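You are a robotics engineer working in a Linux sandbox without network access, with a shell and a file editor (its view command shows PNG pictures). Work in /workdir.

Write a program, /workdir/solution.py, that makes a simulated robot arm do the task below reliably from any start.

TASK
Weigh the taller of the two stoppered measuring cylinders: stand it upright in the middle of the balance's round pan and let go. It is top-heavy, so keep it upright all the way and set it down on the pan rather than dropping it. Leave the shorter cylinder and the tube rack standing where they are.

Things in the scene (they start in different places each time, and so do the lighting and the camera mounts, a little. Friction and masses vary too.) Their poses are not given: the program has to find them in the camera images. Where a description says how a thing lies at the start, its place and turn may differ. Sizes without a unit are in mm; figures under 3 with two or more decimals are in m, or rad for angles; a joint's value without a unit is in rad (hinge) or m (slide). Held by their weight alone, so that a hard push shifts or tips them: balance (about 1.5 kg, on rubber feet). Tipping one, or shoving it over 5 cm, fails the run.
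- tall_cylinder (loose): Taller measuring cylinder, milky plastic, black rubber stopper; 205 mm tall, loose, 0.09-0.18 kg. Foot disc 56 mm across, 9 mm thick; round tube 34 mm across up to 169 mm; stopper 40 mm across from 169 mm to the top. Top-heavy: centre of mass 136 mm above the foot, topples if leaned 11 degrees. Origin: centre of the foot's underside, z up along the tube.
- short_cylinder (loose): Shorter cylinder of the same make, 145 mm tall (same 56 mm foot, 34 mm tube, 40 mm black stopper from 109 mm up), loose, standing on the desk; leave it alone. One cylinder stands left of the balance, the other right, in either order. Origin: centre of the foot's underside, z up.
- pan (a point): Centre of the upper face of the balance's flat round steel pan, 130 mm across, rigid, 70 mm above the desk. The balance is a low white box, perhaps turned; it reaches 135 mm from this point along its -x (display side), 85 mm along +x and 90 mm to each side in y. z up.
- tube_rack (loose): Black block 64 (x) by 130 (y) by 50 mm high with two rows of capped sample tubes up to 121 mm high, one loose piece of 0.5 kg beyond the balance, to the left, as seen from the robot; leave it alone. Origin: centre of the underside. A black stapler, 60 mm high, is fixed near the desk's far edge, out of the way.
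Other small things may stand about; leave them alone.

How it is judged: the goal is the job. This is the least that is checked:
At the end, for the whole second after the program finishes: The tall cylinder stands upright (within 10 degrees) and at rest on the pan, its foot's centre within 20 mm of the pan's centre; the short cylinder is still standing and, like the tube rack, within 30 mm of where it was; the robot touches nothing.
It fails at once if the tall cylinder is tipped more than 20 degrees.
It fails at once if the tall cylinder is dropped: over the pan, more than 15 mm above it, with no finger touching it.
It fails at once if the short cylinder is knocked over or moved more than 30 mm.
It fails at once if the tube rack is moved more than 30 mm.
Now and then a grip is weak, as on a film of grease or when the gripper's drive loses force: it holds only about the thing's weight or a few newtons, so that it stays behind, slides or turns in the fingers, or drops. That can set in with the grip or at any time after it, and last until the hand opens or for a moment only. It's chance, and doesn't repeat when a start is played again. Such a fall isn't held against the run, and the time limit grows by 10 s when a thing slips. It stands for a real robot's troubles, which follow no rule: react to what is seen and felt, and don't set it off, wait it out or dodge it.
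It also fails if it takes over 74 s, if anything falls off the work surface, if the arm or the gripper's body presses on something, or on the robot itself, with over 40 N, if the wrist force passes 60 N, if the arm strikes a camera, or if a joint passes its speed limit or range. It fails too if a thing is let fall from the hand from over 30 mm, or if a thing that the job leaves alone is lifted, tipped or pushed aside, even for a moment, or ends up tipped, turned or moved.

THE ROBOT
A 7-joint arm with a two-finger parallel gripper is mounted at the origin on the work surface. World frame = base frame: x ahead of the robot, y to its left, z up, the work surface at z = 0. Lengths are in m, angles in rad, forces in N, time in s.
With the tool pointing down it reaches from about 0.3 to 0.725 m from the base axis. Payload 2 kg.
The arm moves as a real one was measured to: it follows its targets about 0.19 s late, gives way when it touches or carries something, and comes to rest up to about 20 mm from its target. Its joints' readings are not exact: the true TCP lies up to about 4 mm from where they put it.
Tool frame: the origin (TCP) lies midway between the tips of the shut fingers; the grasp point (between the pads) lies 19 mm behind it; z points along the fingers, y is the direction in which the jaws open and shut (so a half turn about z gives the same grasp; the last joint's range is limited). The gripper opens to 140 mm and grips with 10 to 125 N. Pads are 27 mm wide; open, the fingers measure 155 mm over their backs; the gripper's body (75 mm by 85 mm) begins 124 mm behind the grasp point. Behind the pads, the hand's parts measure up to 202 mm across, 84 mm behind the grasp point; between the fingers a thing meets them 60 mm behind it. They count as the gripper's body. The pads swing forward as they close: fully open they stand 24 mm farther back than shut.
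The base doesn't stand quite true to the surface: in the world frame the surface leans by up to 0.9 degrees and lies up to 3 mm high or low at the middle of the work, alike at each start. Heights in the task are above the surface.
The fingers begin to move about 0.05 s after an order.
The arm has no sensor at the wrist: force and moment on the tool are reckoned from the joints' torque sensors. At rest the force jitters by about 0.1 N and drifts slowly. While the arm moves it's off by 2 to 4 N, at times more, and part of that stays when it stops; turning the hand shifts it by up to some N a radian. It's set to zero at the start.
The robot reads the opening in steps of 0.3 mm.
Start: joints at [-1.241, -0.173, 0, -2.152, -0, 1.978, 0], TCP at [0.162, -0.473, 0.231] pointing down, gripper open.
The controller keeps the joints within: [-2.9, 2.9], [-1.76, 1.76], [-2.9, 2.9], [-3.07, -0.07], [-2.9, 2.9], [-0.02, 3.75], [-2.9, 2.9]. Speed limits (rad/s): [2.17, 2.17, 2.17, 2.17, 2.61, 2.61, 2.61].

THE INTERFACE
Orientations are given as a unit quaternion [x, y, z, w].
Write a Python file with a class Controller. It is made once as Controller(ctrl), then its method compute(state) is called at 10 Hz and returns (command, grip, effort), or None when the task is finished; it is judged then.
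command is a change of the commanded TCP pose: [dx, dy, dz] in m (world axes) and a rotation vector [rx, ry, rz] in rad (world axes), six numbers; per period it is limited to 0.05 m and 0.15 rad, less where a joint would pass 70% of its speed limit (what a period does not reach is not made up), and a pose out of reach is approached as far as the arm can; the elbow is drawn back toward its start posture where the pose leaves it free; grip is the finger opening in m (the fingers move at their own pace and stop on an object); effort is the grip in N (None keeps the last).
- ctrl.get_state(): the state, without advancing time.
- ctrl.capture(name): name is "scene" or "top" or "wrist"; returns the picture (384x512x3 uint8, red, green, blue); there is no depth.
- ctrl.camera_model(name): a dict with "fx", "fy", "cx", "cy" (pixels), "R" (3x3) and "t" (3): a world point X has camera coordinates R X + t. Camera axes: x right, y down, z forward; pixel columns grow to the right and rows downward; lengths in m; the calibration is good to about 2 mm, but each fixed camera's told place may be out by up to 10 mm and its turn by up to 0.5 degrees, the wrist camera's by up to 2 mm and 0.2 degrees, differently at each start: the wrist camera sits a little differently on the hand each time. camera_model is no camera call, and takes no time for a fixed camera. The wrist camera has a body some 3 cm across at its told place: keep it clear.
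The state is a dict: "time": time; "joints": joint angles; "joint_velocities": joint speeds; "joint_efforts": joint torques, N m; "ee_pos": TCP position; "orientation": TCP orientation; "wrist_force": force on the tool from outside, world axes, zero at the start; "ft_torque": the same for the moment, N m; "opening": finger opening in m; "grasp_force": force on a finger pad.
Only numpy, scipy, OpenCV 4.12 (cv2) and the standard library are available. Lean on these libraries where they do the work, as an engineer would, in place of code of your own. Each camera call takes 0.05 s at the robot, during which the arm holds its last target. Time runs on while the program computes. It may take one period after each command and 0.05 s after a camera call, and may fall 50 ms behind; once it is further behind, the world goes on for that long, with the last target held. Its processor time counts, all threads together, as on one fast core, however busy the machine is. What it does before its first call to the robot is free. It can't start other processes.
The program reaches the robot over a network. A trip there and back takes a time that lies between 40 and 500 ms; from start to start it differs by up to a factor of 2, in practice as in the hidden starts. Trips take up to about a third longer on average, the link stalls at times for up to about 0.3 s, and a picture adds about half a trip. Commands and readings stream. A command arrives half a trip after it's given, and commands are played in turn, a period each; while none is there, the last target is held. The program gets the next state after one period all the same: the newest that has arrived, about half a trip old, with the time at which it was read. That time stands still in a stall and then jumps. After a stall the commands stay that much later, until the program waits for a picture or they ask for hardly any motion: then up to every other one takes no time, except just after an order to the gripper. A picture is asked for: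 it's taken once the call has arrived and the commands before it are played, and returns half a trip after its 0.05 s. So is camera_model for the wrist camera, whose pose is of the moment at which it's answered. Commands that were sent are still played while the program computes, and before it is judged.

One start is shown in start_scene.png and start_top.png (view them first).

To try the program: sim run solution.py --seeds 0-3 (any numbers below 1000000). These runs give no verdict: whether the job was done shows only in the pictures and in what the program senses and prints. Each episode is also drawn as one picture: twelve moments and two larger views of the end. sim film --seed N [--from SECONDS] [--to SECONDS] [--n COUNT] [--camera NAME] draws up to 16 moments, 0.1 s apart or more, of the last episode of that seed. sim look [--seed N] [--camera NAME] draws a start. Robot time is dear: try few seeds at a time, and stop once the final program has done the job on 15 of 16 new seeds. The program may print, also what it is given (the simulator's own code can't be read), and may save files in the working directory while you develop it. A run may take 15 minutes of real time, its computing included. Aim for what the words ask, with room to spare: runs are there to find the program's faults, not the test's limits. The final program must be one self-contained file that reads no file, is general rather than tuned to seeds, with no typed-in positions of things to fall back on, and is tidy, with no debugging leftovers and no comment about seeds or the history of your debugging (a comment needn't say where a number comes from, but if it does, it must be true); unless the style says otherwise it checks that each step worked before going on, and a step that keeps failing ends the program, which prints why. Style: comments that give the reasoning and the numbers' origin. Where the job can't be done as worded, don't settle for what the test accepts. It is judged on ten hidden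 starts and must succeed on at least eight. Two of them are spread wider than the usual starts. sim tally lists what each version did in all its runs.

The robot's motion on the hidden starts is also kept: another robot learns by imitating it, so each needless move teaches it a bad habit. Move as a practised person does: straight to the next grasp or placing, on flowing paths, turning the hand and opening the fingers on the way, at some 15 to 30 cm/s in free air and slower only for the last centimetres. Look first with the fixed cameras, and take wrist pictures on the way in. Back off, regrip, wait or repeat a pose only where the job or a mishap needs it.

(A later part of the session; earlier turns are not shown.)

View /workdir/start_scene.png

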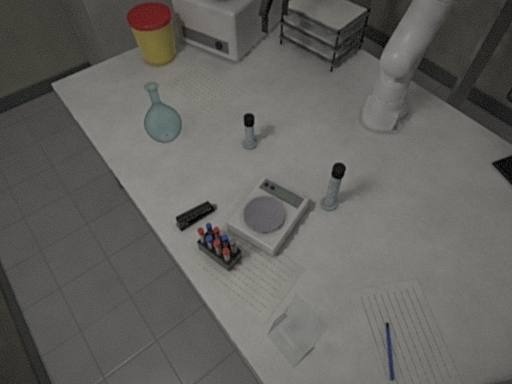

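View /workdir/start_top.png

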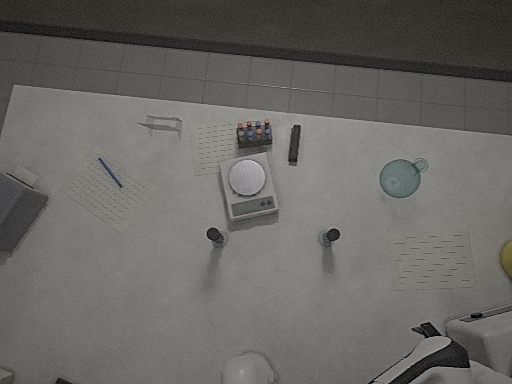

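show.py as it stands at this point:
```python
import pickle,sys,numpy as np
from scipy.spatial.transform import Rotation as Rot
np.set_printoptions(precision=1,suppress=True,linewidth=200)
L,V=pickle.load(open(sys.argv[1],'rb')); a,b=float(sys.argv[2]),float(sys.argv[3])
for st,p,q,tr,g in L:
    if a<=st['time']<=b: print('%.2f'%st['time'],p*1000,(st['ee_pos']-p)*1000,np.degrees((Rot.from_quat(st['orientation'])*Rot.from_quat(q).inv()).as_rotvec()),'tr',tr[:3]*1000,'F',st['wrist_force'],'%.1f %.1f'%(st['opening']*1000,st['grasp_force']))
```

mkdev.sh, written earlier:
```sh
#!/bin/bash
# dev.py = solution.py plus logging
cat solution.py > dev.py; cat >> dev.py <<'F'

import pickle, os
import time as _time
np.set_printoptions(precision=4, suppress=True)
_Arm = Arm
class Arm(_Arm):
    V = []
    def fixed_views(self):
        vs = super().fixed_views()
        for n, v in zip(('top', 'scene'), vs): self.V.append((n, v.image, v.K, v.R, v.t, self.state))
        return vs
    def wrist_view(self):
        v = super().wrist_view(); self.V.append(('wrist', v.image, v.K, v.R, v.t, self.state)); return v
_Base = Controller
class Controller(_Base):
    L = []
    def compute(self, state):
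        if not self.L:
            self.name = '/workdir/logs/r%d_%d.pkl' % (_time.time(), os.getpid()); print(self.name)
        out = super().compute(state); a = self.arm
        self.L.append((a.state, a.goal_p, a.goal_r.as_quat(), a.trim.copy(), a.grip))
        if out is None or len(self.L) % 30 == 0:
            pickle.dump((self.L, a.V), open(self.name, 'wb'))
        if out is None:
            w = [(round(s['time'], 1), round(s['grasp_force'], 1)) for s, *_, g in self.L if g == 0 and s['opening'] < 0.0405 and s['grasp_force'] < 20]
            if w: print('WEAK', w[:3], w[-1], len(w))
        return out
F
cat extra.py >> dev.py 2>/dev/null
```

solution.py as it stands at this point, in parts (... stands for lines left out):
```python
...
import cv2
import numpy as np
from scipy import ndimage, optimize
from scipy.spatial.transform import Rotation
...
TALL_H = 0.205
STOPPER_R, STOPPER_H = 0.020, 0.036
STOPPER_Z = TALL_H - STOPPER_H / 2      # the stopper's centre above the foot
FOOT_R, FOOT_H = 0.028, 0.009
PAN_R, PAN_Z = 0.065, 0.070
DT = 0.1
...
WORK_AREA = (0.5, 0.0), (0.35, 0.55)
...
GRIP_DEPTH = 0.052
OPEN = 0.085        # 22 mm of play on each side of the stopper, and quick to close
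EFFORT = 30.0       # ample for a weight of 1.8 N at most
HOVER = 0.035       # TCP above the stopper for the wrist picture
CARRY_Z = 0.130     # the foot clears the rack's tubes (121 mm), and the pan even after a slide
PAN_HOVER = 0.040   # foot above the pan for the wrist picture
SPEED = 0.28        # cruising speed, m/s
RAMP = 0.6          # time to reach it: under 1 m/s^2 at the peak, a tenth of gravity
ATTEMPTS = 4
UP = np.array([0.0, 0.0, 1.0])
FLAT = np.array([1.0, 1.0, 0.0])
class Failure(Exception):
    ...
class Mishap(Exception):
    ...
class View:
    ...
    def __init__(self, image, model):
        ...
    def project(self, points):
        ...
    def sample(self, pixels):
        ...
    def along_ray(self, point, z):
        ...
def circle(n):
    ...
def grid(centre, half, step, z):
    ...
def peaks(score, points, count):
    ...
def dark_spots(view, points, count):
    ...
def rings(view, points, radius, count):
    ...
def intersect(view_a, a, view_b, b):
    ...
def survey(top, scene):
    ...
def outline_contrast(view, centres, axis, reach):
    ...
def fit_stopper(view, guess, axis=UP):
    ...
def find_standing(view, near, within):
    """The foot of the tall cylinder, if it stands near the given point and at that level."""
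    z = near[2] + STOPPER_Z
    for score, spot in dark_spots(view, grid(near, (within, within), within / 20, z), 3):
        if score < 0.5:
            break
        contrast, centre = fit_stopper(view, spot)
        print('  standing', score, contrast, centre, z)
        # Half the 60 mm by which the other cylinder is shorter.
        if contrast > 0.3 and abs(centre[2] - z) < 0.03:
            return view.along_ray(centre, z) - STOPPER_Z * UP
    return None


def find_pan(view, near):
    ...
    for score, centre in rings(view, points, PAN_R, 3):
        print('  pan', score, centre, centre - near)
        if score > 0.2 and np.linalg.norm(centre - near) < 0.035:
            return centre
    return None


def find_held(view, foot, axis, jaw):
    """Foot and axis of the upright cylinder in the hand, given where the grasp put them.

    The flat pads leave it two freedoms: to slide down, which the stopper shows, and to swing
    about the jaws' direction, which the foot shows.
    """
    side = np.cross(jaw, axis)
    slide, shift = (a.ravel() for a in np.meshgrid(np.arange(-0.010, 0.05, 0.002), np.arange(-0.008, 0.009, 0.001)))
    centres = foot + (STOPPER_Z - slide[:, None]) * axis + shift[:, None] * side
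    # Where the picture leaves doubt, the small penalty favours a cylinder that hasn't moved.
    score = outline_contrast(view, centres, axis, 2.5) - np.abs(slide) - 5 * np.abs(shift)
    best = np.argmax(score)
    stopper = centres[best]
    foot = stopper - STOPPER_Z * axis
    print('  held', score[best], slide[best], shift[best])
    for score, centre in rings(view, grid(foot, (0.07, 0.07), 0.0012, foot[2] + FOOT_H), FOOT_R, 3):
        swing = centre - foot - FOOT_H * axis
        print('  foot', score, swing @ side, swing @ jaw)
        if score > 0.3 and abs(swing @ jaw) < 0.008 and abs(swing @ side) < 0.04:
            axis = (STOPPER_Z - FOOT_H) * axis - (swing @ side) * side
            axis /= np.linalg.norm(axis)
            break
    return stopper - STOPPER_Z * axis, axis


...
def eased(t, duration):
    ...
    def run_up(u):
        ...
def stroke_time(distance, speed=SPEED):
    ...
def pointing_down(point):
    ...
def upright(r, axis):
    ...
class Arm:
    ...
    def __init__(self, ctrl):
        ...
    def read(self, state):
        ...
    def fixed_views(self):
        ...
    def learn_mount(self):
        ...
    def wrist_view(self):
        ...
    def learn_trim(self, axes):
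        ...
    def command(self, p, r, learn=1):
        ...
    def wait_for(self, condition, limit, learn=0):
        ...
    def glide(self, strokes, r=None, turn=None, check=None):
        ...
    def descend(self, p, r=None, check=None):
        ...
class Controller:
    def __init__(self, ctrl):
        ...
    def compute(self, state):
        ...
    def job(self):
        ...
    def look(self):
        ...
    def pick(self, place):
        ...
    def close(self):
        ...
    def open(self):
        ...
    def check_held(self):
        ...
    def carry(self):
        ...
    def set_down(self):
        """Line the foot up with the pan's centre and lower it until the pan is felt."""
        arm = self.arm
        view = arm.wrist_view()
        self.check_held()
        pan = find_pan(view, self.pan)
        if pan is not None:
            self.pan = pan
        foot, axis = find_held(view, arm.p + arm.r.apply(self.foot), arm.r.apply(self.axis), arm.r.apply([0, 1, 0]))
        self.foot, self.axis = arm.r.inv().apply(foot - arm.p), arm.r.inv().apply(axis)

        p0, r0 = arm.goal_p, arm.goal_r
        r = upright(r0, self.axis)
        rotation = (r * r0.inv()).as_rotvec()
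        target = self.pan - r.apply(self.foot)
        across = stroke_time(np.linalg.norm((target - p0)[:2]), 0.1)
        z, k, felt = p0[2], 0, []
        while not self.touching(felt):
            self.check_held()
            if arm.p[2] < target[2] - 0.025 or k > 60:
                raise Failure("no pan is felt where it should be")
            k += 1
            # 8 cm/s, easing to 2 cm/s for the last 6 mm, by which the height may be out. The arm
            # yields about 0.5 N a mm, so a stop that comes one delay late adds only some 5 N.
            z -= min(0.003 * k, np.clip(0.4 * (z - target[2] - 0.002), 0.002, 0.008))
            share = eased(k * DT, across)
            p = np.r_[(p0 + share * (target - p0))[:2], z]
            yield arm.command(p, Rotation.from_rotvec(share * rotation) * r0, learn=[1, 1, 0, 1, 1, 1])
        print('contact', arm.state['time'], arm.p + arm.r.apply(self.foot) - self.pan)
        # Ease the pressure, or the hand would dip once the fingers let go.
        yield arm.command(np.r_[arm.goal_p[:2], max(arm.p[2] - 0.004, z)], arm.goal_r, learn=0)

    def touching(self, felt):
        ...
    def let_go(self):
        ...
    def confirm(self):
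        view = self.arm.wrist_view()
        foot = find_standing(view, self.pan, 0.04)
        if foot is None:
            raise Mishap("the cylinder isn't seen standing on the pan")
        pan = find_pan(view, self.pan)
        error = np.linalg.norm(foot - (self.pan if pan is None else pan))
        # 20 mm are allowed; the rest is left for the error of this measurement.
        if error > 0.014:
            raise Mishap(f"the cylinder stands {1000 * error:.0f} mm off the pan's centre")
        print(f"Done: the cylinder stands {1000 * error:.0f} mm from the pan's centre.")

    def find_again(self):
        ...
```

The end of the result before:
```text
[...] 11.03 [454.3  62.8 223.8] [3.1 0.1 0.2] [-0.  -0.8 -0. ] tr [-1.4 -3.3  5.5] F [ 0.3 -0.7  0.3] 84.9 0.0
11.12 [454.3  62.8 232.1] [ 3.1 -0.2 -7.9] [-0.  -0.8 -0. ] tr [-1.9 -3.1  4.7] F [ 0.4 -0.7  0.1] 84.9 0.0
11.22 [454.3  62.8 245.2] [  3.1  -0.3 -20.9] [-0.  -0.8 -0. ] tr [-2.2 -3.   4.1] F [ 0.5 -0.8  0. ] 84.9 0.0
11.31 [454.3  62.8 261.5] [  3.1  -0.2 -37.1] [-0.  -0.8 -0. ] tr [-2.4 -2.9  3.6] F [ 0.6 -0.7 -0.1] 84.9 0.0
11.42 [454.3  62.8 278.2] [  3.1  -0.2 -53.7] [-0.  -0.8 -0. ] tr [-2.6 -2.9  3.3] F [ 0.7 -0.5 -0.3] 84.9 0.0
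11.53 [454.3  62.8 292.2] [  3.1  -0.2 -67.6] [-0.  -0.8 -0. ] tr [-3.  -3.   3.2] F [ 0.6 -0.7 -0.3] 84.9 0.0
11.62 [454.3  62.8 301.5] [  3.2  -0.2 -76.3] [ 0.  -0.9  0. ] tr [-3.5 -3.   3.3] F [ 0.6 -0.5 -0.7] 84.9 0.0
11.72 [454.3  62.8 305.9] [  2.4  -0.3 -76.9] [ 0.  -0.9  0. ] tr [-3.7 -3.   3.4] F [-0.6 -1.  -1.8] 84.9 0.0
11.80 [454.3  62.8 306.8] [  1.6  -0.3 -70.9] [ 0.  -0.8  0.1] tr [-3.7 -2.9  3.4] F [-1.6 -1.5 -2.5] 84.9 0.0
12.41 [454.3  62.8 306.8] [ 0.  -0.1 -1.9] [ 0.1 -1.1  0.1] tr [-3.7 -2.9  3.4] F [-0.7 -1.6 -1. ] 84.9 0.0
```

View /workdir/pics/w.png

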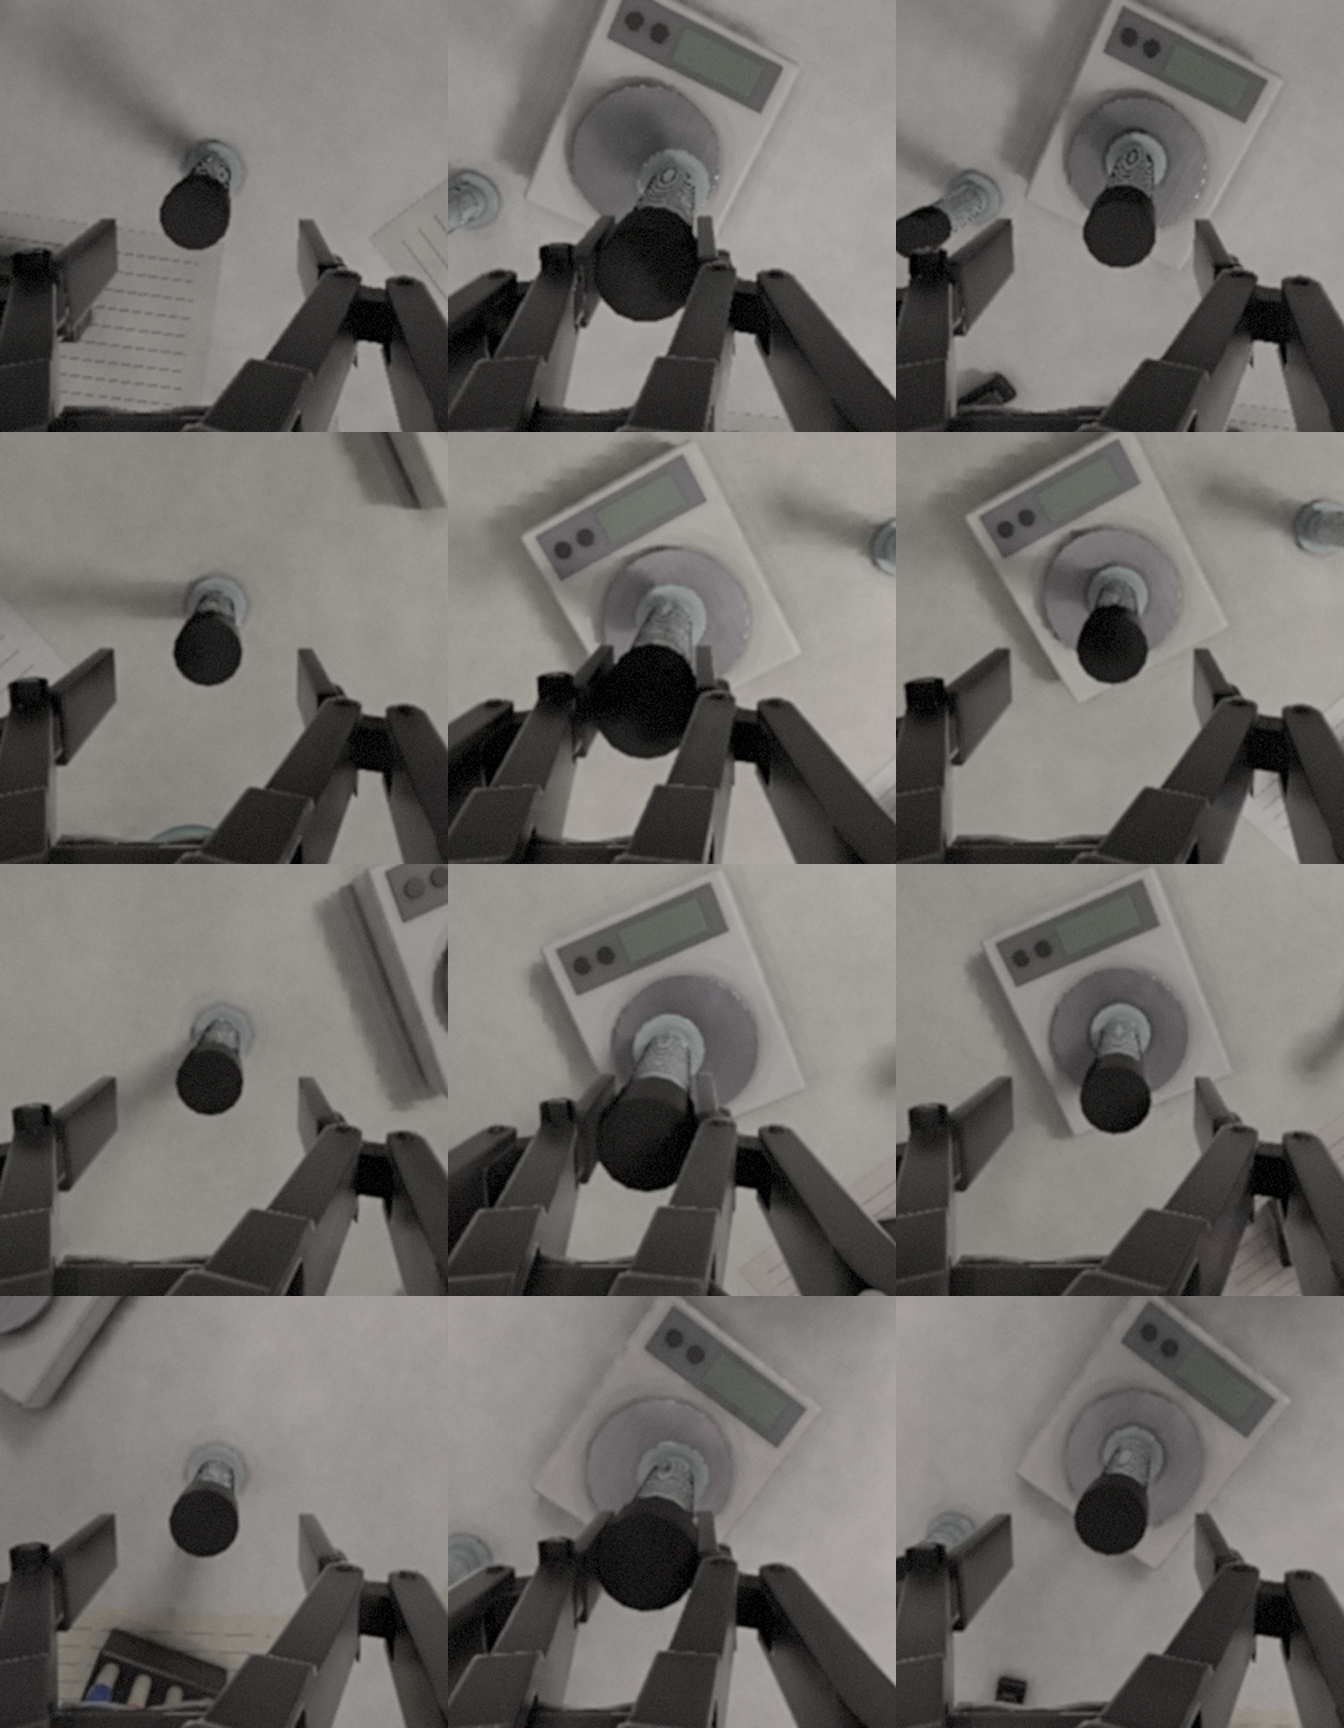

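```bash
cd /workdir; python3 - <<'E'
s=open('solution.py').read()
s=s.replace("""        # Half the 60 mm by which the other cylinder is shorter.
        if contrast > 0.3 and abs(centre[2] - z) < 0.03:""","""        # In trials the fit put it up to 25 mm too low; the short cylinder is 60 mm lower.
        if contrast > 0.3 and -0.045 < centre[2] - z < 0.035:""")
s=s.replace('''def find_held(''','''def find_foot(view, near, within):
    """The centre of the foot's underside, found by its rim in a wrist picture, or None."""
    for score, centre in rings(view, grid(near, (0.07, 0.07), 0.0012, near[2] + FOOT_H), FOOT_R, 3):
        foot = centre - FOOT_H * UP
        print('  foot', score, foot - near)
        if score > 0.25 and within(foot - near):
            return foot
    return None


def find_held(''')
a=s.index("    for score, centre in rings(view, grid(foot, (0.07"); b=s.index("    return stopper - STOPPER_Z * axis, axis")
s=s[:a]+"""    seen = find_foot(view, foot, lambda d: abs(d @ jaw) < 0.008 and abs(d @ side) < 0.04)
    if seen is not None:
        axis = STOPPER_Z * axis - (seen - foot) @ side * side
        axis /= np.linalg.norm(axis)
"""+s[b:]
s=s.replace("""        pan = find_pan(view, self.pan)
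        error =""","""        pan = find_pan(view, self.pan)
        rim = find_foot(view, foot, lambda d: np.linalg.norm(d) < 0.015)
        if rim is not None:
            foot = rim
        error =""")
open('solution.py','w').write(s)
E
./mkdev.sh; sim run dev.py --seeds 20-31 | grep -v drawn | grep -v printed | sed 's/peaks.*limit)://'
```

```text
seed 20: ran (13.27 s, 0.08 s of it while the program computed)
   {'wrist_N': 6.04, 'joint_speed': 0.21}
    /workdir/logs/r1799217535_12226.pkl
    delay 0.49276666666666663 (array([ 0.4701, -0.2226,  0.1821]), array([0.5099, 0.2811, 0.1248]), array([ 0.4485, -0.025 ,  0.07  ]))
      standing 0.964413046836853 0.752823531627655 [ 0.467  -0.2155  0.1839] 0.187
    grasp 5.625 [0.0001 0.0006 0.1544] [-0.0066 -0.0047 -1.    ] [ 0.0008 -0.0005  0.0014]
      pan 0.4119088649749756 [ 0.443  -0.0215  0.07  ] [-0.0055  0.0035  0.    ]
      held 0.7065277633666992 0.004 -0.003
      foot 0.4521007537841797 [ 0.0356 -0.0304  0.    ]
      foot 0.3325173556804657 [0.038  0.0344 0.    ]
      foot 0.2956921458244324 [0.0128 0.02   0.    ]
    contact 9.8667 [ 0.0003  0.0038 -0.0024]
      standing 0.9517207145690918 0.7328935861587524 [ 0.442  -0.0161  0.2631] 0.257
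      pan 0.4437926411628723 [ 0.451 -0.015  0.07 ] [0.008  0.0065 0.    ]
      foot 0.48986563086509705 [ 0.0296 -0.0208  0.    ]
      foot 0.39949923753738403 [ 0.038 -0.04   0.   ]
      foot 0.3888322710990906 [-0.0028 -0.004   0.    ]
    Done: the cylinder stands 12 mm from the pan's centre.
seed 21: ran (15.77 s, 0.08 s of it while the program computed)
   {'wrist_N': 6.68, 'joint_speed': 0.42}
    /workdir/logs/r1799217535_12229.pkl
    delay 0.4511333333333334 (array([0.571 , 0.3498, 0.2092]), array([ 0.5942, -0.2515,  0.1345]), array([ 0.546, -0.1  ,  0.07 ]))
      standing 0.9878606796264648 0.9060596227645874 [0.5661 0.3416 0.1891] 0.187
    grasp 7.1083 [ 0.0024 -0.0012  0.151 ] [-0.0108  0.003  -0.9999] [-0.0003 -0.001  -0.002 ]
      pan 0.5035296678543091 [ 0.53  -0.113  0.07 ] [-0.016 -0.013  0.   ]
      held 0.514639790058136 0.0 0.0010000000000000009
      foot 0.34861189126968384 [-0.0436 -0.0172  0.    ]
      foot 0.34412598609924316 [-0.04   -0.0232  0.    ]
      foot 0.33510807156562805 [0.0464 0.0092 0.    ]
    contact 12.4583 [ 0.0021  0.0023 -0.0022]
      standing 0.9869635105133057 0.9185397028923035 [ 0.5291 -0.108   0.2617] 0.257
      pan 0.4985865354537964 [ 0.5305 -0.111   0.07  ] [0.0005 0.002  0.    ]
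      foot 0.466747522354126 [0.0356 0.0104 0.    ]
      foot 0.45775431394577026 [-0.0028 -0.0028  0.    ]
    Done: the cylinder stands 3 mm from the pan's centre.
seed 22: ran (15.48 s, 0.08 s of it while the program computed)
   {'wrist_N': 7.54, 'joint_speed': 0.24}
    /workdir/logs/r1799217535_12228.pkl
    delay 0.6483333333333332 (array([ 0.4976, -0.1489,  0.1847]), array([0.5356, 0.2667, 0.1265]), array([0.6135, 0.0275, 0.07  ]))
      standing 0.9929957389831543 0.9063226580619812 [ 0.5025 -0.1512  0.1833] 0.187
    grasp 6.775 [-0.0037  0.0006  0.1546] [-0.0052 -0.0053 -1.    ] [ 0.0042 -0.0014  0.0016]
      pan 0.43234580755233765 [0.6095 0.0175 0.07  ] [-0.004 -0.01   0.   ]
      held 0.8286888842582703 0.002 -0.002
      foot 0.41232186555862427 [-0.0364 -0.0172  0.    ]
      foot 0.38003480434417725 [ 0.0368 -0.0268  0.    ]
      foot 0.34868255257606506 [-0.0172 -0.0412  0.    ]
    contact 11.5917 [ 0.0022 -0.0017 -0.0018]
      standing 0.9782748818397522 0.8464903831481934 [0.6141 0.0163 0.2593] 0.257
      pan 0.4412532448768616 [0.6055 0.0195 0.07  ] [-0.004  0.002  0.   ]
      foot 0.4872070848941803 [ 0.0332 -0.022   0.    ]
      foot 0.4544035494327545 [-0.004  -0.0016  0.    ]
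    Done: the cylinder stands 7 mm from the pan's centre.
seed 23: ran (17.62 s, 0.09 s of it while the program computed)
   {'wrist_N': 8.11, 'joint_speed': 0.35}
    /workdir/logs/r1799217535_12230.pkl
    delay 0.5955666666666666 (array([0.4405, 0.3653, 0.1848]), array([ 0.547 , -0.2701,  0.1174]), array([0.5685, 0.0515, 0.07  ]))
      standing 0.9865683317184448 0.8908670544624329 [0.4448 0.363  0.1884] 0.187
    grasp 8.1 [-0.0037  0.0003  0.1564] [-0.0024 -0.0012 -1.    ] [0.003  0.0027 0.0033]
      pan 0.4358408451080322 [0.5615 0.046  0.07  ] [-0.007  -0.0055  0.    ]
      held 0.752412615776062 -0.004 0.002
      foot 0.41100195050239563 [0.0404 0.0176 0.    ]
      foot 0.298284649848938 [-0.0232  0.026   0.    ]
      foot 0.2665729820728302 [-0.0064  0.0524  0.    ]
    contact 13.5833 [0.0034 0.0022 0.0016]
      standing 0.9924427270889282 0.906636118888855 [0.5643 0.0505 0.2623] 0.257
      pan 0.49503299593925476 [0.5665 0.0495 0.07  ] [0.005  0.0035 0.    ]
      foot 0.4911072254180908 [0.0332 0.014  0.    ]
      foot 0.3597274720668793 [-0.0088  0.0008  0.    ]
    Done: the cylinder stands 10 mm from the pan's centre.
seed 24: ran (13.22 s, 0.07 s of it while the program computed)
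   {'wrist_N': 5.48, 'joint_speed': 0.27}
    /workdir/logs/r1799217547_13041.pkl
    delay 0.4677666666666667 (array([ 0.5902, -0.2062,  0.1807]), array([0.5095, 0.2555, 0.1252]), array([0.558 , 0.0215, 0.07  ]))
      standing 0.9981762170791626 0.8541919589042664 [ 0.587  -0.2187  0.1824] 0.187
    grasp 5.6583 [-0.0007  0.0001  0.1535] [-0.0072  0.0023 -1.    ] [ 0.0018 -0.0002  0.0005]
      pan 0.4052985906600952 [0.554  0.0055 0.07  ] [-0.004 -0.016  0.   ]
      held 0.6680383973121643 -0.002 -0.001
      foot 0.44246309995651245 [-0.0016  0.0008  0.    ]
    contact 9.8667 [-0.0001  0.0007  0.0036]
      standing 0.9975041151046753 0.8547693490982056 [0.5564 0.0031 0.2608] 0.257
      pan 0.40950173139572144 [ 0.5755 -0.027   0.07  ] [ 0.0215 -0.0325  0.    ]
      pan 0.40937769412994385 [0.553  0.0015 0.07  ] [-0.001 -0.004  0.   ]
      foot 0.49542999267578125 [ 0.0332 -0.0244  0.    ]
      foot 0.47063004970550537 [-0.004   0.0008  0.    ]
    Done: the cylinder stands 2 mm from the pan's centre.
seed 25: ran (14.87 s, 0.08 s of it while the program computed)
   {'wrist_N': 6.5, 'joint_speed': 0.32}
    /workdir/logs/r1799217548_13087.pkl
    delay 0.49833333333333335 (array([0.5072, 0.2533, 0.1814]), array([ 0.4723, -0.2892,  0.1231]), array([0.4665, 0.005 , 0.07  ]))
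      standing 0.9858710765838623 0.902296245098114 [0.518  0.2495 0.1862] 0.187
    grasp 7.1833 [-0.0036  0.0009  0.1524] [-0.0058 -0.0006 -1.    ] [ 0.0037  0.0027 -0.0007]
      pan 0.41472142934799194 [ 0.4625 -0.0065  0.07  ] [-0.004  -0.0115  0.    ]
      held 0.7702362442016601 0.0 0.002
      foot 0.4029550552368164 [0.044  0.0044 0.    ]
      foot 0.36265963315963745 [-0.01    0.0152  0.    ]
      foot 0.3350847363471985 [-0.0016 -0.0016  0.    ]
    contact 11.4667 [-0.001   0.0021  0.0027]
      standing 0.9936714768409729 0.9057520031929016 [ 0.4624 -0.0065  0.2635] 0.257
      pan 0.46483683586120605 [ 0.4645 -0.009   0.07  ] [ 0.002  -0.0025  0.    ]
      foot 0.5020711421966553 [-0.0028 -0.0016  0.    ]
    Done: the cylinder stands 3 mm from the pan's centre.
    WEAK [(7.7, 7.4), (7.8, 7.1), (7.9, 7.0)] (7.9, 7.0) 3
seed 26: ran (15.46 s, 0.08 s of it while the program computed)
   {'wrist_N': 6.87, 'joint_speed': 0.33}
    /workdir/logs/r1799217548_13092.pkl
    delay 0.48723333333333335 (array([0.4427, 0.306 , 0.1689]), array([ 0.5434, -0.2658,  0.0968]), array([ 0.5355, -0.0505,  0.07  ]))
      standing 0.9977563619613647 0.807625412940979 [0.4528 0.2951 0.1875] 0.187
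    grasp 6.975 [-0.0013  0.0023  0.1536] [-0.0071 -0.0043 -1.    ] [0.001  0.0027 0.0006]
      pan 0.4799070954322815 [ 0.5375 -0.0665  0.07  ] [ 0.002 -0.016  0.   ]
      held 0.7888330221176147 0.0 0.0
      foot 0.4955739378929138 [-0.0016 -0.0016  0.    ]
    contact 12.1 [ 0.0023 -0.0051 -0.0022]
      standing 0.9973248243331909 0.8222891092300415 [ 0.5413 -0.0725  0.263 ] 0.257
      pan 0.4572880268096924 [ 0.5335 -0.0645  0.07  ] [-0.004  0.002  0.   ]
      foot 0.5757585167884827 [-0.004  -0.0004  0.    ]
    Done: the cylinder stands 10 mm from the pan's centre.
seed 27: ran (15.56 s, 0.07 s of it while the program computed)
   {'wrist_N': 7.38, 'joint_speed': 0.21}
    /workdir/logs/r1799217549_13182.pkl
    delay 0.6566666666666667 (array([ 0.5043, -0.1591,  0.171 ]), array([0.6013, 0.2694, 0.1137]), array([0.5415, 0.008 , 0.07  ]))
      standing 0.9901404976844788 0.8996829986572266 [ 0.4966 -0.1574  0.1836] 0.187
    grasp 6.8417 [-0.0014  0.0006  0.1536] [-0.0075 -0.0032 -1.    ] [ 0.0025 -0.0006  0.0005]
      pan 0.49235132336616516 [ 0.518  -0.0005  0.07  ] [-0.0235 -0.0085  0.    ]
      held 0.6538800115585327 0.008000000000000002 -0.001
      foot 0.4031909704208374 [ 0.0356 -0.0232  0.    ]
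      foot 0.3446166217327118 [ 0.0524 -0.0304  0.    ]
      foot 0.32258450984954834 [-0.0256 -0.0376  0.    ]
    contact 11.6083 [ 0.0039 -0.002  -0.0028]
      standing 0.9914116263389587 0.9010814428329468 [0.5184 0.0019 0.2583] 0.257
      pan 0.5105186700820923 [ 0.5215 -0.003   0.07  ] [ 0.0035 -0.0025  0.    ]
      foot 0.47447407245635986 [ 0.0308 -0.0196  0.    ]
      foot 0.434411883354187 [-0.0088  0.0008  0.    ]
    Done: the cylinder stands 13 mm from the pan's centre.
    WEAK [(7.7, 13.7), (7.8, 11.9), (7.8, 11.7)] (7.8, 11.7) 3
seed 28: ran (21.23 s, 0.07 s of it while the program computed)
   {'wrist_N': 5.56, 'joint_speed': 0.52}
    /workdir/logs/r1799217558_14025.pkl
    delay 0.4622333333333334 (array([0.6332, 0.3144, 0.1852]), array([ 0.433 , -0.3136,  0.1188]), array([0.6765, 0.1115, 0.07  ]))
      standing 0.991104781627655 0.9210578799247742 [0.6394 0.2963 0.1839] 0.187
    grasp 7.475 [ 0.0027 -0.0007  0.1533] [-0.001   0.0034 -1.    ] [-0.0022 -0.0013  0.0003]
    8.6 s: the cylinder is not in the fingers
      standing 0.8268505334854126 0.6980387568473816 [0.6383 0.2933 0.1858] 0.187
      standing 0.9932951331138611 0.9182119369506836 [0.6414 0.2935 0.1803] 0.187
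    grasp 13.6833 [0.0022 0.0003 0.1515] [-0.0047 -0.001  -1.    ] [-0.0014 -0.0004 -0.0015]
      pan 0.4510749578475952 [0.6635 0.0895 0.07  ] [-0.013 -0.022  0.   ]
      held 0.5584389567375183 0.0 0.0
      foot 0.3765972852706909 [0.0476 0.0056 0.    ]
      foot 0.3418184518814087 [-0.0016  0.0008  0.    ]
    contact 17.8917 [-0.0022  0.0013 -0.0011]
      standing 0.9916777610778809 0.9029169082641602 [0.6597 0.0918 0.2594] 0.257
      pan 0.5280866026878357 [0.673 0.09  0.07 ] [0.0095 0.0005 0.    ]
      foot 0.4800432324409485 [0.038 0.008 0.   ]
      foot 0.3734191358089447 [-0.0004 -0.0028  0.    ]
    Done: the cylinder stands 13 mm from the pan's centre.
    WEAK [(7.8, 9.7), (7.8, 8.6), (8.0, 8.5)] (8.5, 8.4) 8
seed 29: ran (16.03 s, 0.07 s of it while the program computed)
   {'wrist_N': 6.06, 'joint_speed': 0.4}
    /workdir/logs/r1799217561_14269.pkl
    delay 0.5566666666666666 (array([0.5825, 0.2978, 0.1745]), array([ 0.4884, -0.3029,  0.1227]), array([ 0.4635, -0.025 ,  0.07  ]))
      standing 0.9788262844085693 0.9092559814453125 [0.585  0.2957 0.186 ] 0.187
    grasp 7.4333 [ 0.0014 -0.0032  0.1538] [-0.0128  0.0092 -0.9999] [ 0.0013 -0.0014  0.0008]
      pan 0.5033082365989685 [ 0.4475 -0.038   0.07  ] [-0.016 -0.013  0.   ]
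      held 0.7207365069389343 -0.004 0.0010000000000000009
      foot 0.4893699586391449 [-0.0364 -0.0352  0.    ]
      foot 0.36912673711776733 [ 0.014 -0.046  0.   ]
      foot 0.3566534221172333 [0.0452 0.0092 0.    ]
    contact 12.4417 [0.0003 0.0009 0.0025]
      standing 0.9866476058959961 0.8660551309585571 [ 0.4468 -0.039   0.2656] 0.257
      pan 0.4374490976333618 [ 0.448 -0.042  0.07 ] [ 0.0005 -0.004   0.    ]
      foot 0.4999294877052307 [-0.004  -0.0028  0.    ]
    Done: the cylinder stands 3 mm from the pan's centre.
    WEAK [(7.8, 18.3), (7.9, 18.2), (8.0, 18.1)] (12.4, 18.7) 40
seed 30: ran (37.8 s, 0.09 s of it while the program computed)
   {'wrist_N': 6.38, 'joint_speed': 0.46}
    /workdir/logs/r1799217561_14272.pkl
    delay 0.4789 (array([0.3934, 0.3674, 0.1695]), array([ 0.5571, -0.2464,  0.1208]), array([ 0.483 , -0.0715,  0.07  ]))
      standing 0.9955934286117554 0.8772920370101929 [0.4082 0.3611 0.1842] 0.187
    grasp 7.2 [-0.0017  0.0022  0.1531] [-0.0069 -0.0039 -1.    ] [0.0009 0.003  0.0001]
      pan 0.3977366089820862 [ 0.482  -0.0815  0.07  ] [-0.001 -0.01   0.   ]
      held 0.7296864376068115 0.004 -0.002
      foot 0.44778352975845337 [0.0392 0.0176 0.    ]
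      foot 0.31724950671195984 [0.0512 0.038  0.    ]
      foot 0.25244489312171936 [0.0572 0.0188 0.    ]
    contact 12.75 [ 0.0004 -0.0033 -0.0065]
      standing 0.9882289171218872 0.8308719396591187 [ 0.4808 -0.0855  0.2616] 0.257
      pan 0.4570459723472595 [ 0.4735 -0.072   0.07  ] [-0.0085  0.0095  0.    ]
      foot 0.490475058555603 [0.0308 0.014  0.    ]
      foot 0.4435960054397583 [-0.0052 -0.0028  0.    ]
    14.7 s: the cylinder stands 16 mm off the pan's centre
      standing 0.9842090010643005 0.837838351726532 [ 0.4815 -0.086   0.2554] 0.257
      standing 0.9890366792678833 0.8763923645019531 [ 0.48   -0.0873  0.252 ] 0.257
    grasp 20.0 [ 0.0018 -0.0001  0.1519] [-0.0038  0.0049 -1.    ] [-0.0011  0.0009 -0.0011]
      pan 0.5149543881416321 [ 0.475  -0.0675  0.07  ] [-0.007  0.014  0.   ]
      held 0.6744210271835327 0.002 -0.004
      foot 0.34999823570251465 [ 0.044 -0.022  0.   ]
      foot 0.3338996469974518 [-0.0196  0.044   0.    ]
      foot 0.32079043984413147 [-0.028   0.0404  0.    ]
    contact 23.6417 [ 0.0014  0.0039 -0.0017]
      standing 0.9929472804069519 0.9181962013244629 [ 0.4776 -0.0617  0.26  ] 0.257
      pan 0.5323474407196045 [ 0.4815 -0.0775  0.07  ] [ 0.0065 -0.01    0.    ]
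      foot 0.5045695304870605 [ 0.0368 -0.0172  0.    ]
      foot 0.4223383665084839 [-0.0124 -0.0052  0.    ]
    25.6 s: the cylinder stands 19 mm off the pan's centre
      standing 0.9897270798683167 0.9183923602104187 [ 0.4793 -0.0629  0.254 ] 0.257
      standing 0.9876079559326172 0.8948279619216919 [ 0.4766 -0.0627  0.255 ] 0.257
    grasp 30.7333 [ 0.0026 -0.003   0.1498] [-0.0076  0.0118 -0.9999] [-0.0016 -0.001  -0.0032]
      pan 0.4977671504020691 [ 0.4755 -0.07    0.07  ] [ 0.0005 -0.0025  0.    ]
      held 0.7048067355155945 0.0 -0.002
      foot 0.3536500930786133 [-0.0088  0.0356  0.    ]
      foot 0.3366764187812805 [ 0.0452 -0.0208  0.    ]
      foot 0.31189513206481934 [-0.0208  0.0428  0.    ]
    contact 34.45 [ 0.0007 -0.0005  0.0002]
      standing 0.9954372644424438 0.9308996200561523 [ 0.4763 -0.0679  0.2599] 0.257
      pan 0.5317140817642212 [ 0.473  -0.0725  0.07  ] [-0.0025 -0.0025  0.    ]
      foot 0.4185384511947632 [ 0.0356 -0.0136  0.    ]
      foot 0.38345903158187866 [-0.004   0.0044  0.    ]
    Done: the cylinder stands 9 mm from the pan's centre.
seed 31: ran (15.13 s, 0.07 s of it while the program computed)
   {'wrist_N': 2.99, 'joint_speed': 0.44}
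    /workdir/logs/r1799217562_14318.pkl
    delay 0.5011333333333333 (array([ 0.5827, -0.3961,  0.1985]), array([0.5866, 0.2656, 0.1507]), array([0.576, 0.095, 0.07 ]))
      standing 0.9876247048377991 0.7887560725212097 [ 0.5704 -0.4059  0.1844] 0.187
    grasp 6.0333 [ 0.0005 -0.001   0.1531] [-0.0006  0.003  -1.    ] [-0.0006 -0.0002  0.0001]
      pan 0.4005691409111023 [0.5675 0.0895 0.07  ] [-0.0085 -0.0055  0.    ]
      held 0.7331453032493591 0.008000000000000002 -0.002
      foot 0.48945459723472595 [-0.0028  0.0044  0.    ]
    contact 11.65 [ 0.0041  0.0042 -0.0061]
      standing 0.9835445284843445 0.8402862548828125 [0.573  0.0956 0.2602] 0.257
      pan 0.40281546115875244 [0.565 0.087 0.07 ] [-0.0025 -0.0025  0.    ]
      foot 0.5693602561950684 [-0.004  -0.0016  0.    ]
    Done: the cylinder stands 8 mm from the pan's centre.
12 run
```

```bash
cd /workdir; cat > pv.py <<'E'
import pickle,sys,numpy as np,cv2,io,contextlib
import solution as S
def mk(v): return S.View(v[1],dict(fx=v[2][0,0],fy=v[2][1,1],cx=v[2][0,2],cy=v[2][1,2],R=v[3],t=v[4]))
def cases(files):
    for f in files:
        L,V=pickle.load(open(f,'rb'))
        r=S.survey(mk(V[0]),mk(V[1]))
        for v in V:
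            if v[0]=='wrist' and np.linalg.norm((v[5]['ee_pos']-r[2])[:2])<.04: yield f,mk(v),r[2],v[5]
if __name__=='__main__':
    tiles=[]
    for f,v,pan,st in cases(sys.argv[1:]):
        with contextlib.redirect_stdout(io.StringIO()): c=S.find_pan(v,pan)
        u=v.project(pan).astype(int); t=cv2.resize(cv2.normalize(v.image[u[1]-65:u[1]+65,u[0]-65:u[0]+65],None,0,255,cv2.NORM_MINMAX),None,fx=3,fy=3,interpolation=cv2.INTER_CUBIC)
        if c is not None:
            for q in v.project(c+np.c_[S.circle(36)*.065,np.zeros(36)]): cv2.circle(t,tuple(((q-u+65.5)*3).astype(int).tolist()),1,(255,0,0),-1)
        tiles.append(t)
    while len(tiles)%4: tiles.append(tiles[0]*0)
    cv2.imwrite('pics/c.png',np.vstack([np.hstack(tiles[i:i+4]) for i in range(0,len(tiles),4)])[...,::-1])
E
python3 pv.py logs/r1799217561_14272.pkl logs/r1799217535_12226.pkl logs/r1799217558_14025.pkl logs/r1799217549_13182.pkl logs/r1799217547_13041.pkl logs/r1799217548_13092.pkl; python3 show.py logs/r1799217558_14025.pkl 7 11.5
```

View /workdir/pics/c.png

```text
7.07 [638.6 296.4 153. ] [ 1.5  1.6 -4.1] [-0.1  0.3  0.1] tr [-6.1 -1.7  5. ] F [1.5 2.1 1. ] 84.9 0.0
7.16 [638.6 296.4 153. ] [ 0.2  0.5 -2.3] [-0.2  0.2  0.1] tr [-6.1 -1.7  5. ] F [1.3 1.8 1.6] 84.9 0.0
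7.26 [638.6 296.4 153. ] [-0.9 -0.4 -0.7] [-0.2  0.1  0. ] tr [-6.1 -1.7  5. ] F [0.8 1.6 1.5] 84.9 0.0
7.38 [638.6 296.4 153. ] [-1.7 -1.1  0.2] [-0.2 -0.   0. ] tr [-6.1 -1.7  5. ] F [0.5 1.7 0.8] 62.7 0.0
7.47 [638.6 296.4 153.5] [-2.2 -1.3 -0.2] [-0.2 -0.   0. ] tr [-5.4 -1.3  4.9] F [ 0.7  3.  -0.3] 39.0 32.8
7.58 [638.6 296.4 156.8] [-2.3 -1.5 -3.5] [-0.2 -0.1  0. ] tr [-5.  -1.   4.8] F [0.3 1.8 1.3] 39.0 32.7
7.67 [638.6 296.4 165.1] [ -2.4  -1.4 -11.8] [-0.2 -0.1  0. ] tr [-4.6 -0.8  4.8] F [0.7 1.1 0.7] 39.0 31.3
7.78 [638.6 296.4 178.9] [ -2.3  -1.5 -25.7] [-0.2 -0.1  0. ] tr [-4.4 -0.7  4.8] F [0.4 1.7 1.3] 39.5 9.7
7.85 [638.6 296.4 197.6] [ -2.3  -1.5 -44.4] [-0.2 -0.1  0. ] tr [-4.2 -0.5  4.8] F [0.3 1.9 1.1] 39.8 8.6
7.97 [638.6 296.4 219. ] [ -2.3  -1.5 -65.8] [-0.2 -0.1  0. ] tr [-3.9 -0.3  4.9] F [0.4 1.9 0.3] 39.8 8.5
8.07 [638.7 295.8 240.3] [ -2.3  -0.9 -86.7] [-0.2 -0.1 -0. ] tr [-3.6 -0.1  5. ] F [-0.   2.  -0.4] 39.8 8.4
8.17 [639.5 291.9 258.7] [  -2.3    3.1 -102.1] [-0.1 -0.3 -0. ] tr [-3.4  0.1  5.1] F [-0.8  2.5 -2.1] 39.8 8.0
8.28 [641.3 282.6 272.1] [  -2.4   12.8 -106.3] [ 0.1 -0.7 -0. ] tr [-3.8  0.2  5.2] F [-0.8  1.8 -2.7] 39.8 6.6
8.38 [644.3 266.9 279.9] [ -5.1  28.4 -98.2] [ 0.2 -0.9 -0.1] tr [-4.1  0.3  5.3] F [-0.8  2.6 -2.4] 39.5 6.7
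8.46 [648.3 245.9 282.9] [ -9.2  49.1 -83.5] [ 0.2 -1.  -0.1] tr [-4.2  0.5  5.4] F [ 0.1  0.4 -1.5] 39.0 8.4
8.57 [648.3 245.9 282.9] [ -9.3  48.2 -55.6] [ 0.2 -1.1 -0.1] tr [-4.2  0.5  5.4] F [ 0.6  2.2 -1.5] 2.4 0.0
8.68 [648.3 245.9 282.9] [ -9.1  45.4 -32.9] [ 0.3 -1.2 -0.1] tr [-4.2  0.5  5.4] F [-0.4  1.8  0.4] 0.0 0.0
8.78 [648.3 245.9 282.9] [ -8.1  38.4 -15.5] [ 0.2 -1.2 -0.1] tr [-4.2  0.5  5.4] F [-1.4  2.6  1.2] 0.0 0.0
8.88 [648.3 245.9 282.9] [-5.1 26.5 -4.8] [-0.1 -1.2 -0. ] tr [-4.2  0.5  5.4] F [-0.8  2.6  1.7] 0.0 0.0
8.97 [648.3 245.9 282.9] [-0.7 11.1 -0.4] [-0.2 -1.1 -0. ] tr [-4.2  0.5  5.4] F [-0.9  0.8  1. ] 22.4 0.0
9.07 [648.3 245.9 282.9] [ 2.6  0.4 -0. ] [-0.2 -0.9 -0.2] tr [-4.2  0.5  5.4] F [0.1 1.3 0.4] 47.3 0.0
9.18 [648.3 245.9 282.9] [ 3.3 -3.1 -0.2] [-0.1 -0.8 -0.2] tr [-4.2  0.5  5.4] F [-0.2  1.1  0.5] 72.4 0.0
9.27 [648.3 245.9 282.9] [ 2.9 -2.4 -0.2] [-0.1 -0.8 -0.2] tr [-4.2  0.5  5.4] F [-0.5  1.4  0.2] 84.9 0.0
10.57 [648.  247.  282.9] [ 2.2 -1.4 -0.3] [ 0.1 -0.7 -0. ] tr [-4.8  0.6  5.5] F [-0.6  1.   0.2] 84.9 0.0
10.67 [646.6 253.6 282.9] [ 3.6 -8.  -0.3] [ 0.1 -0.7  0.2] tr [-5.2  0.7  5.5] F [-0.7  1.   0.2] 84.9 0.0
10.77 [643.8 266.3 282.9] [  6.4 -20.7  -0.3] [ 0.1 -0.7  0.7] tr [-5.4  0.7  5.6] F [-0.7  0.9  0.1] 84.9 0.0
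10.87 [640.8 280.4 282.6] [  9.5 -34.9   0.1] [ 0.1 -0.7  1.2] tr [-5.6  0.7  5.6] F [-0.7  1.   0.1] 84.9 0.0
10.96 [638.7 290.  280.1] [ 11.1 -44.3   2.4] [ 0.1 -0.6  1.5] tr [-5.7  0.7  5.7] F [-0.5  0.8  0.3] 84.9 0.0
11.04 [638.1 293.  274.5] [ 10.6 -46.6   7.8] [ 0.1 -0.5  1.7] tr [-5.6  0.8  5.8] F [-0.   0.1 -0.2] 84.9 0.0
11.16 [638.  293.1 266.2] [  7.4 -42.   16.5] [ 0.1 -0.2  2.1] tr [-5.3  0.8  5.8] F [ 0.5 -0.5  0. ] 84.9 0.0
11.27 [638.  293.1 256.7] [  3.  -31.9  27.3] [ 0.2 -0.1  2.6] tr [-4.9  0.9  5.4] F [-0.1 -0.7  0.7] 84.9 0.0
11.37 [638.  293.1 248.4] [ -1.1 -19.   36.3] [ 0.2 -0.1  2.6] tr [-4.3  1.   5.1] F [0.4 0.5 0.5] 84.9 0.0
11.45 [638.  293.1 242.8] [-4.1 -8.8 40.6] [ 0.2 -0.1  2.6] tr [-3.6  1.2  4.9] F [0.3 1.7 1.7] 84.9 0.0
```

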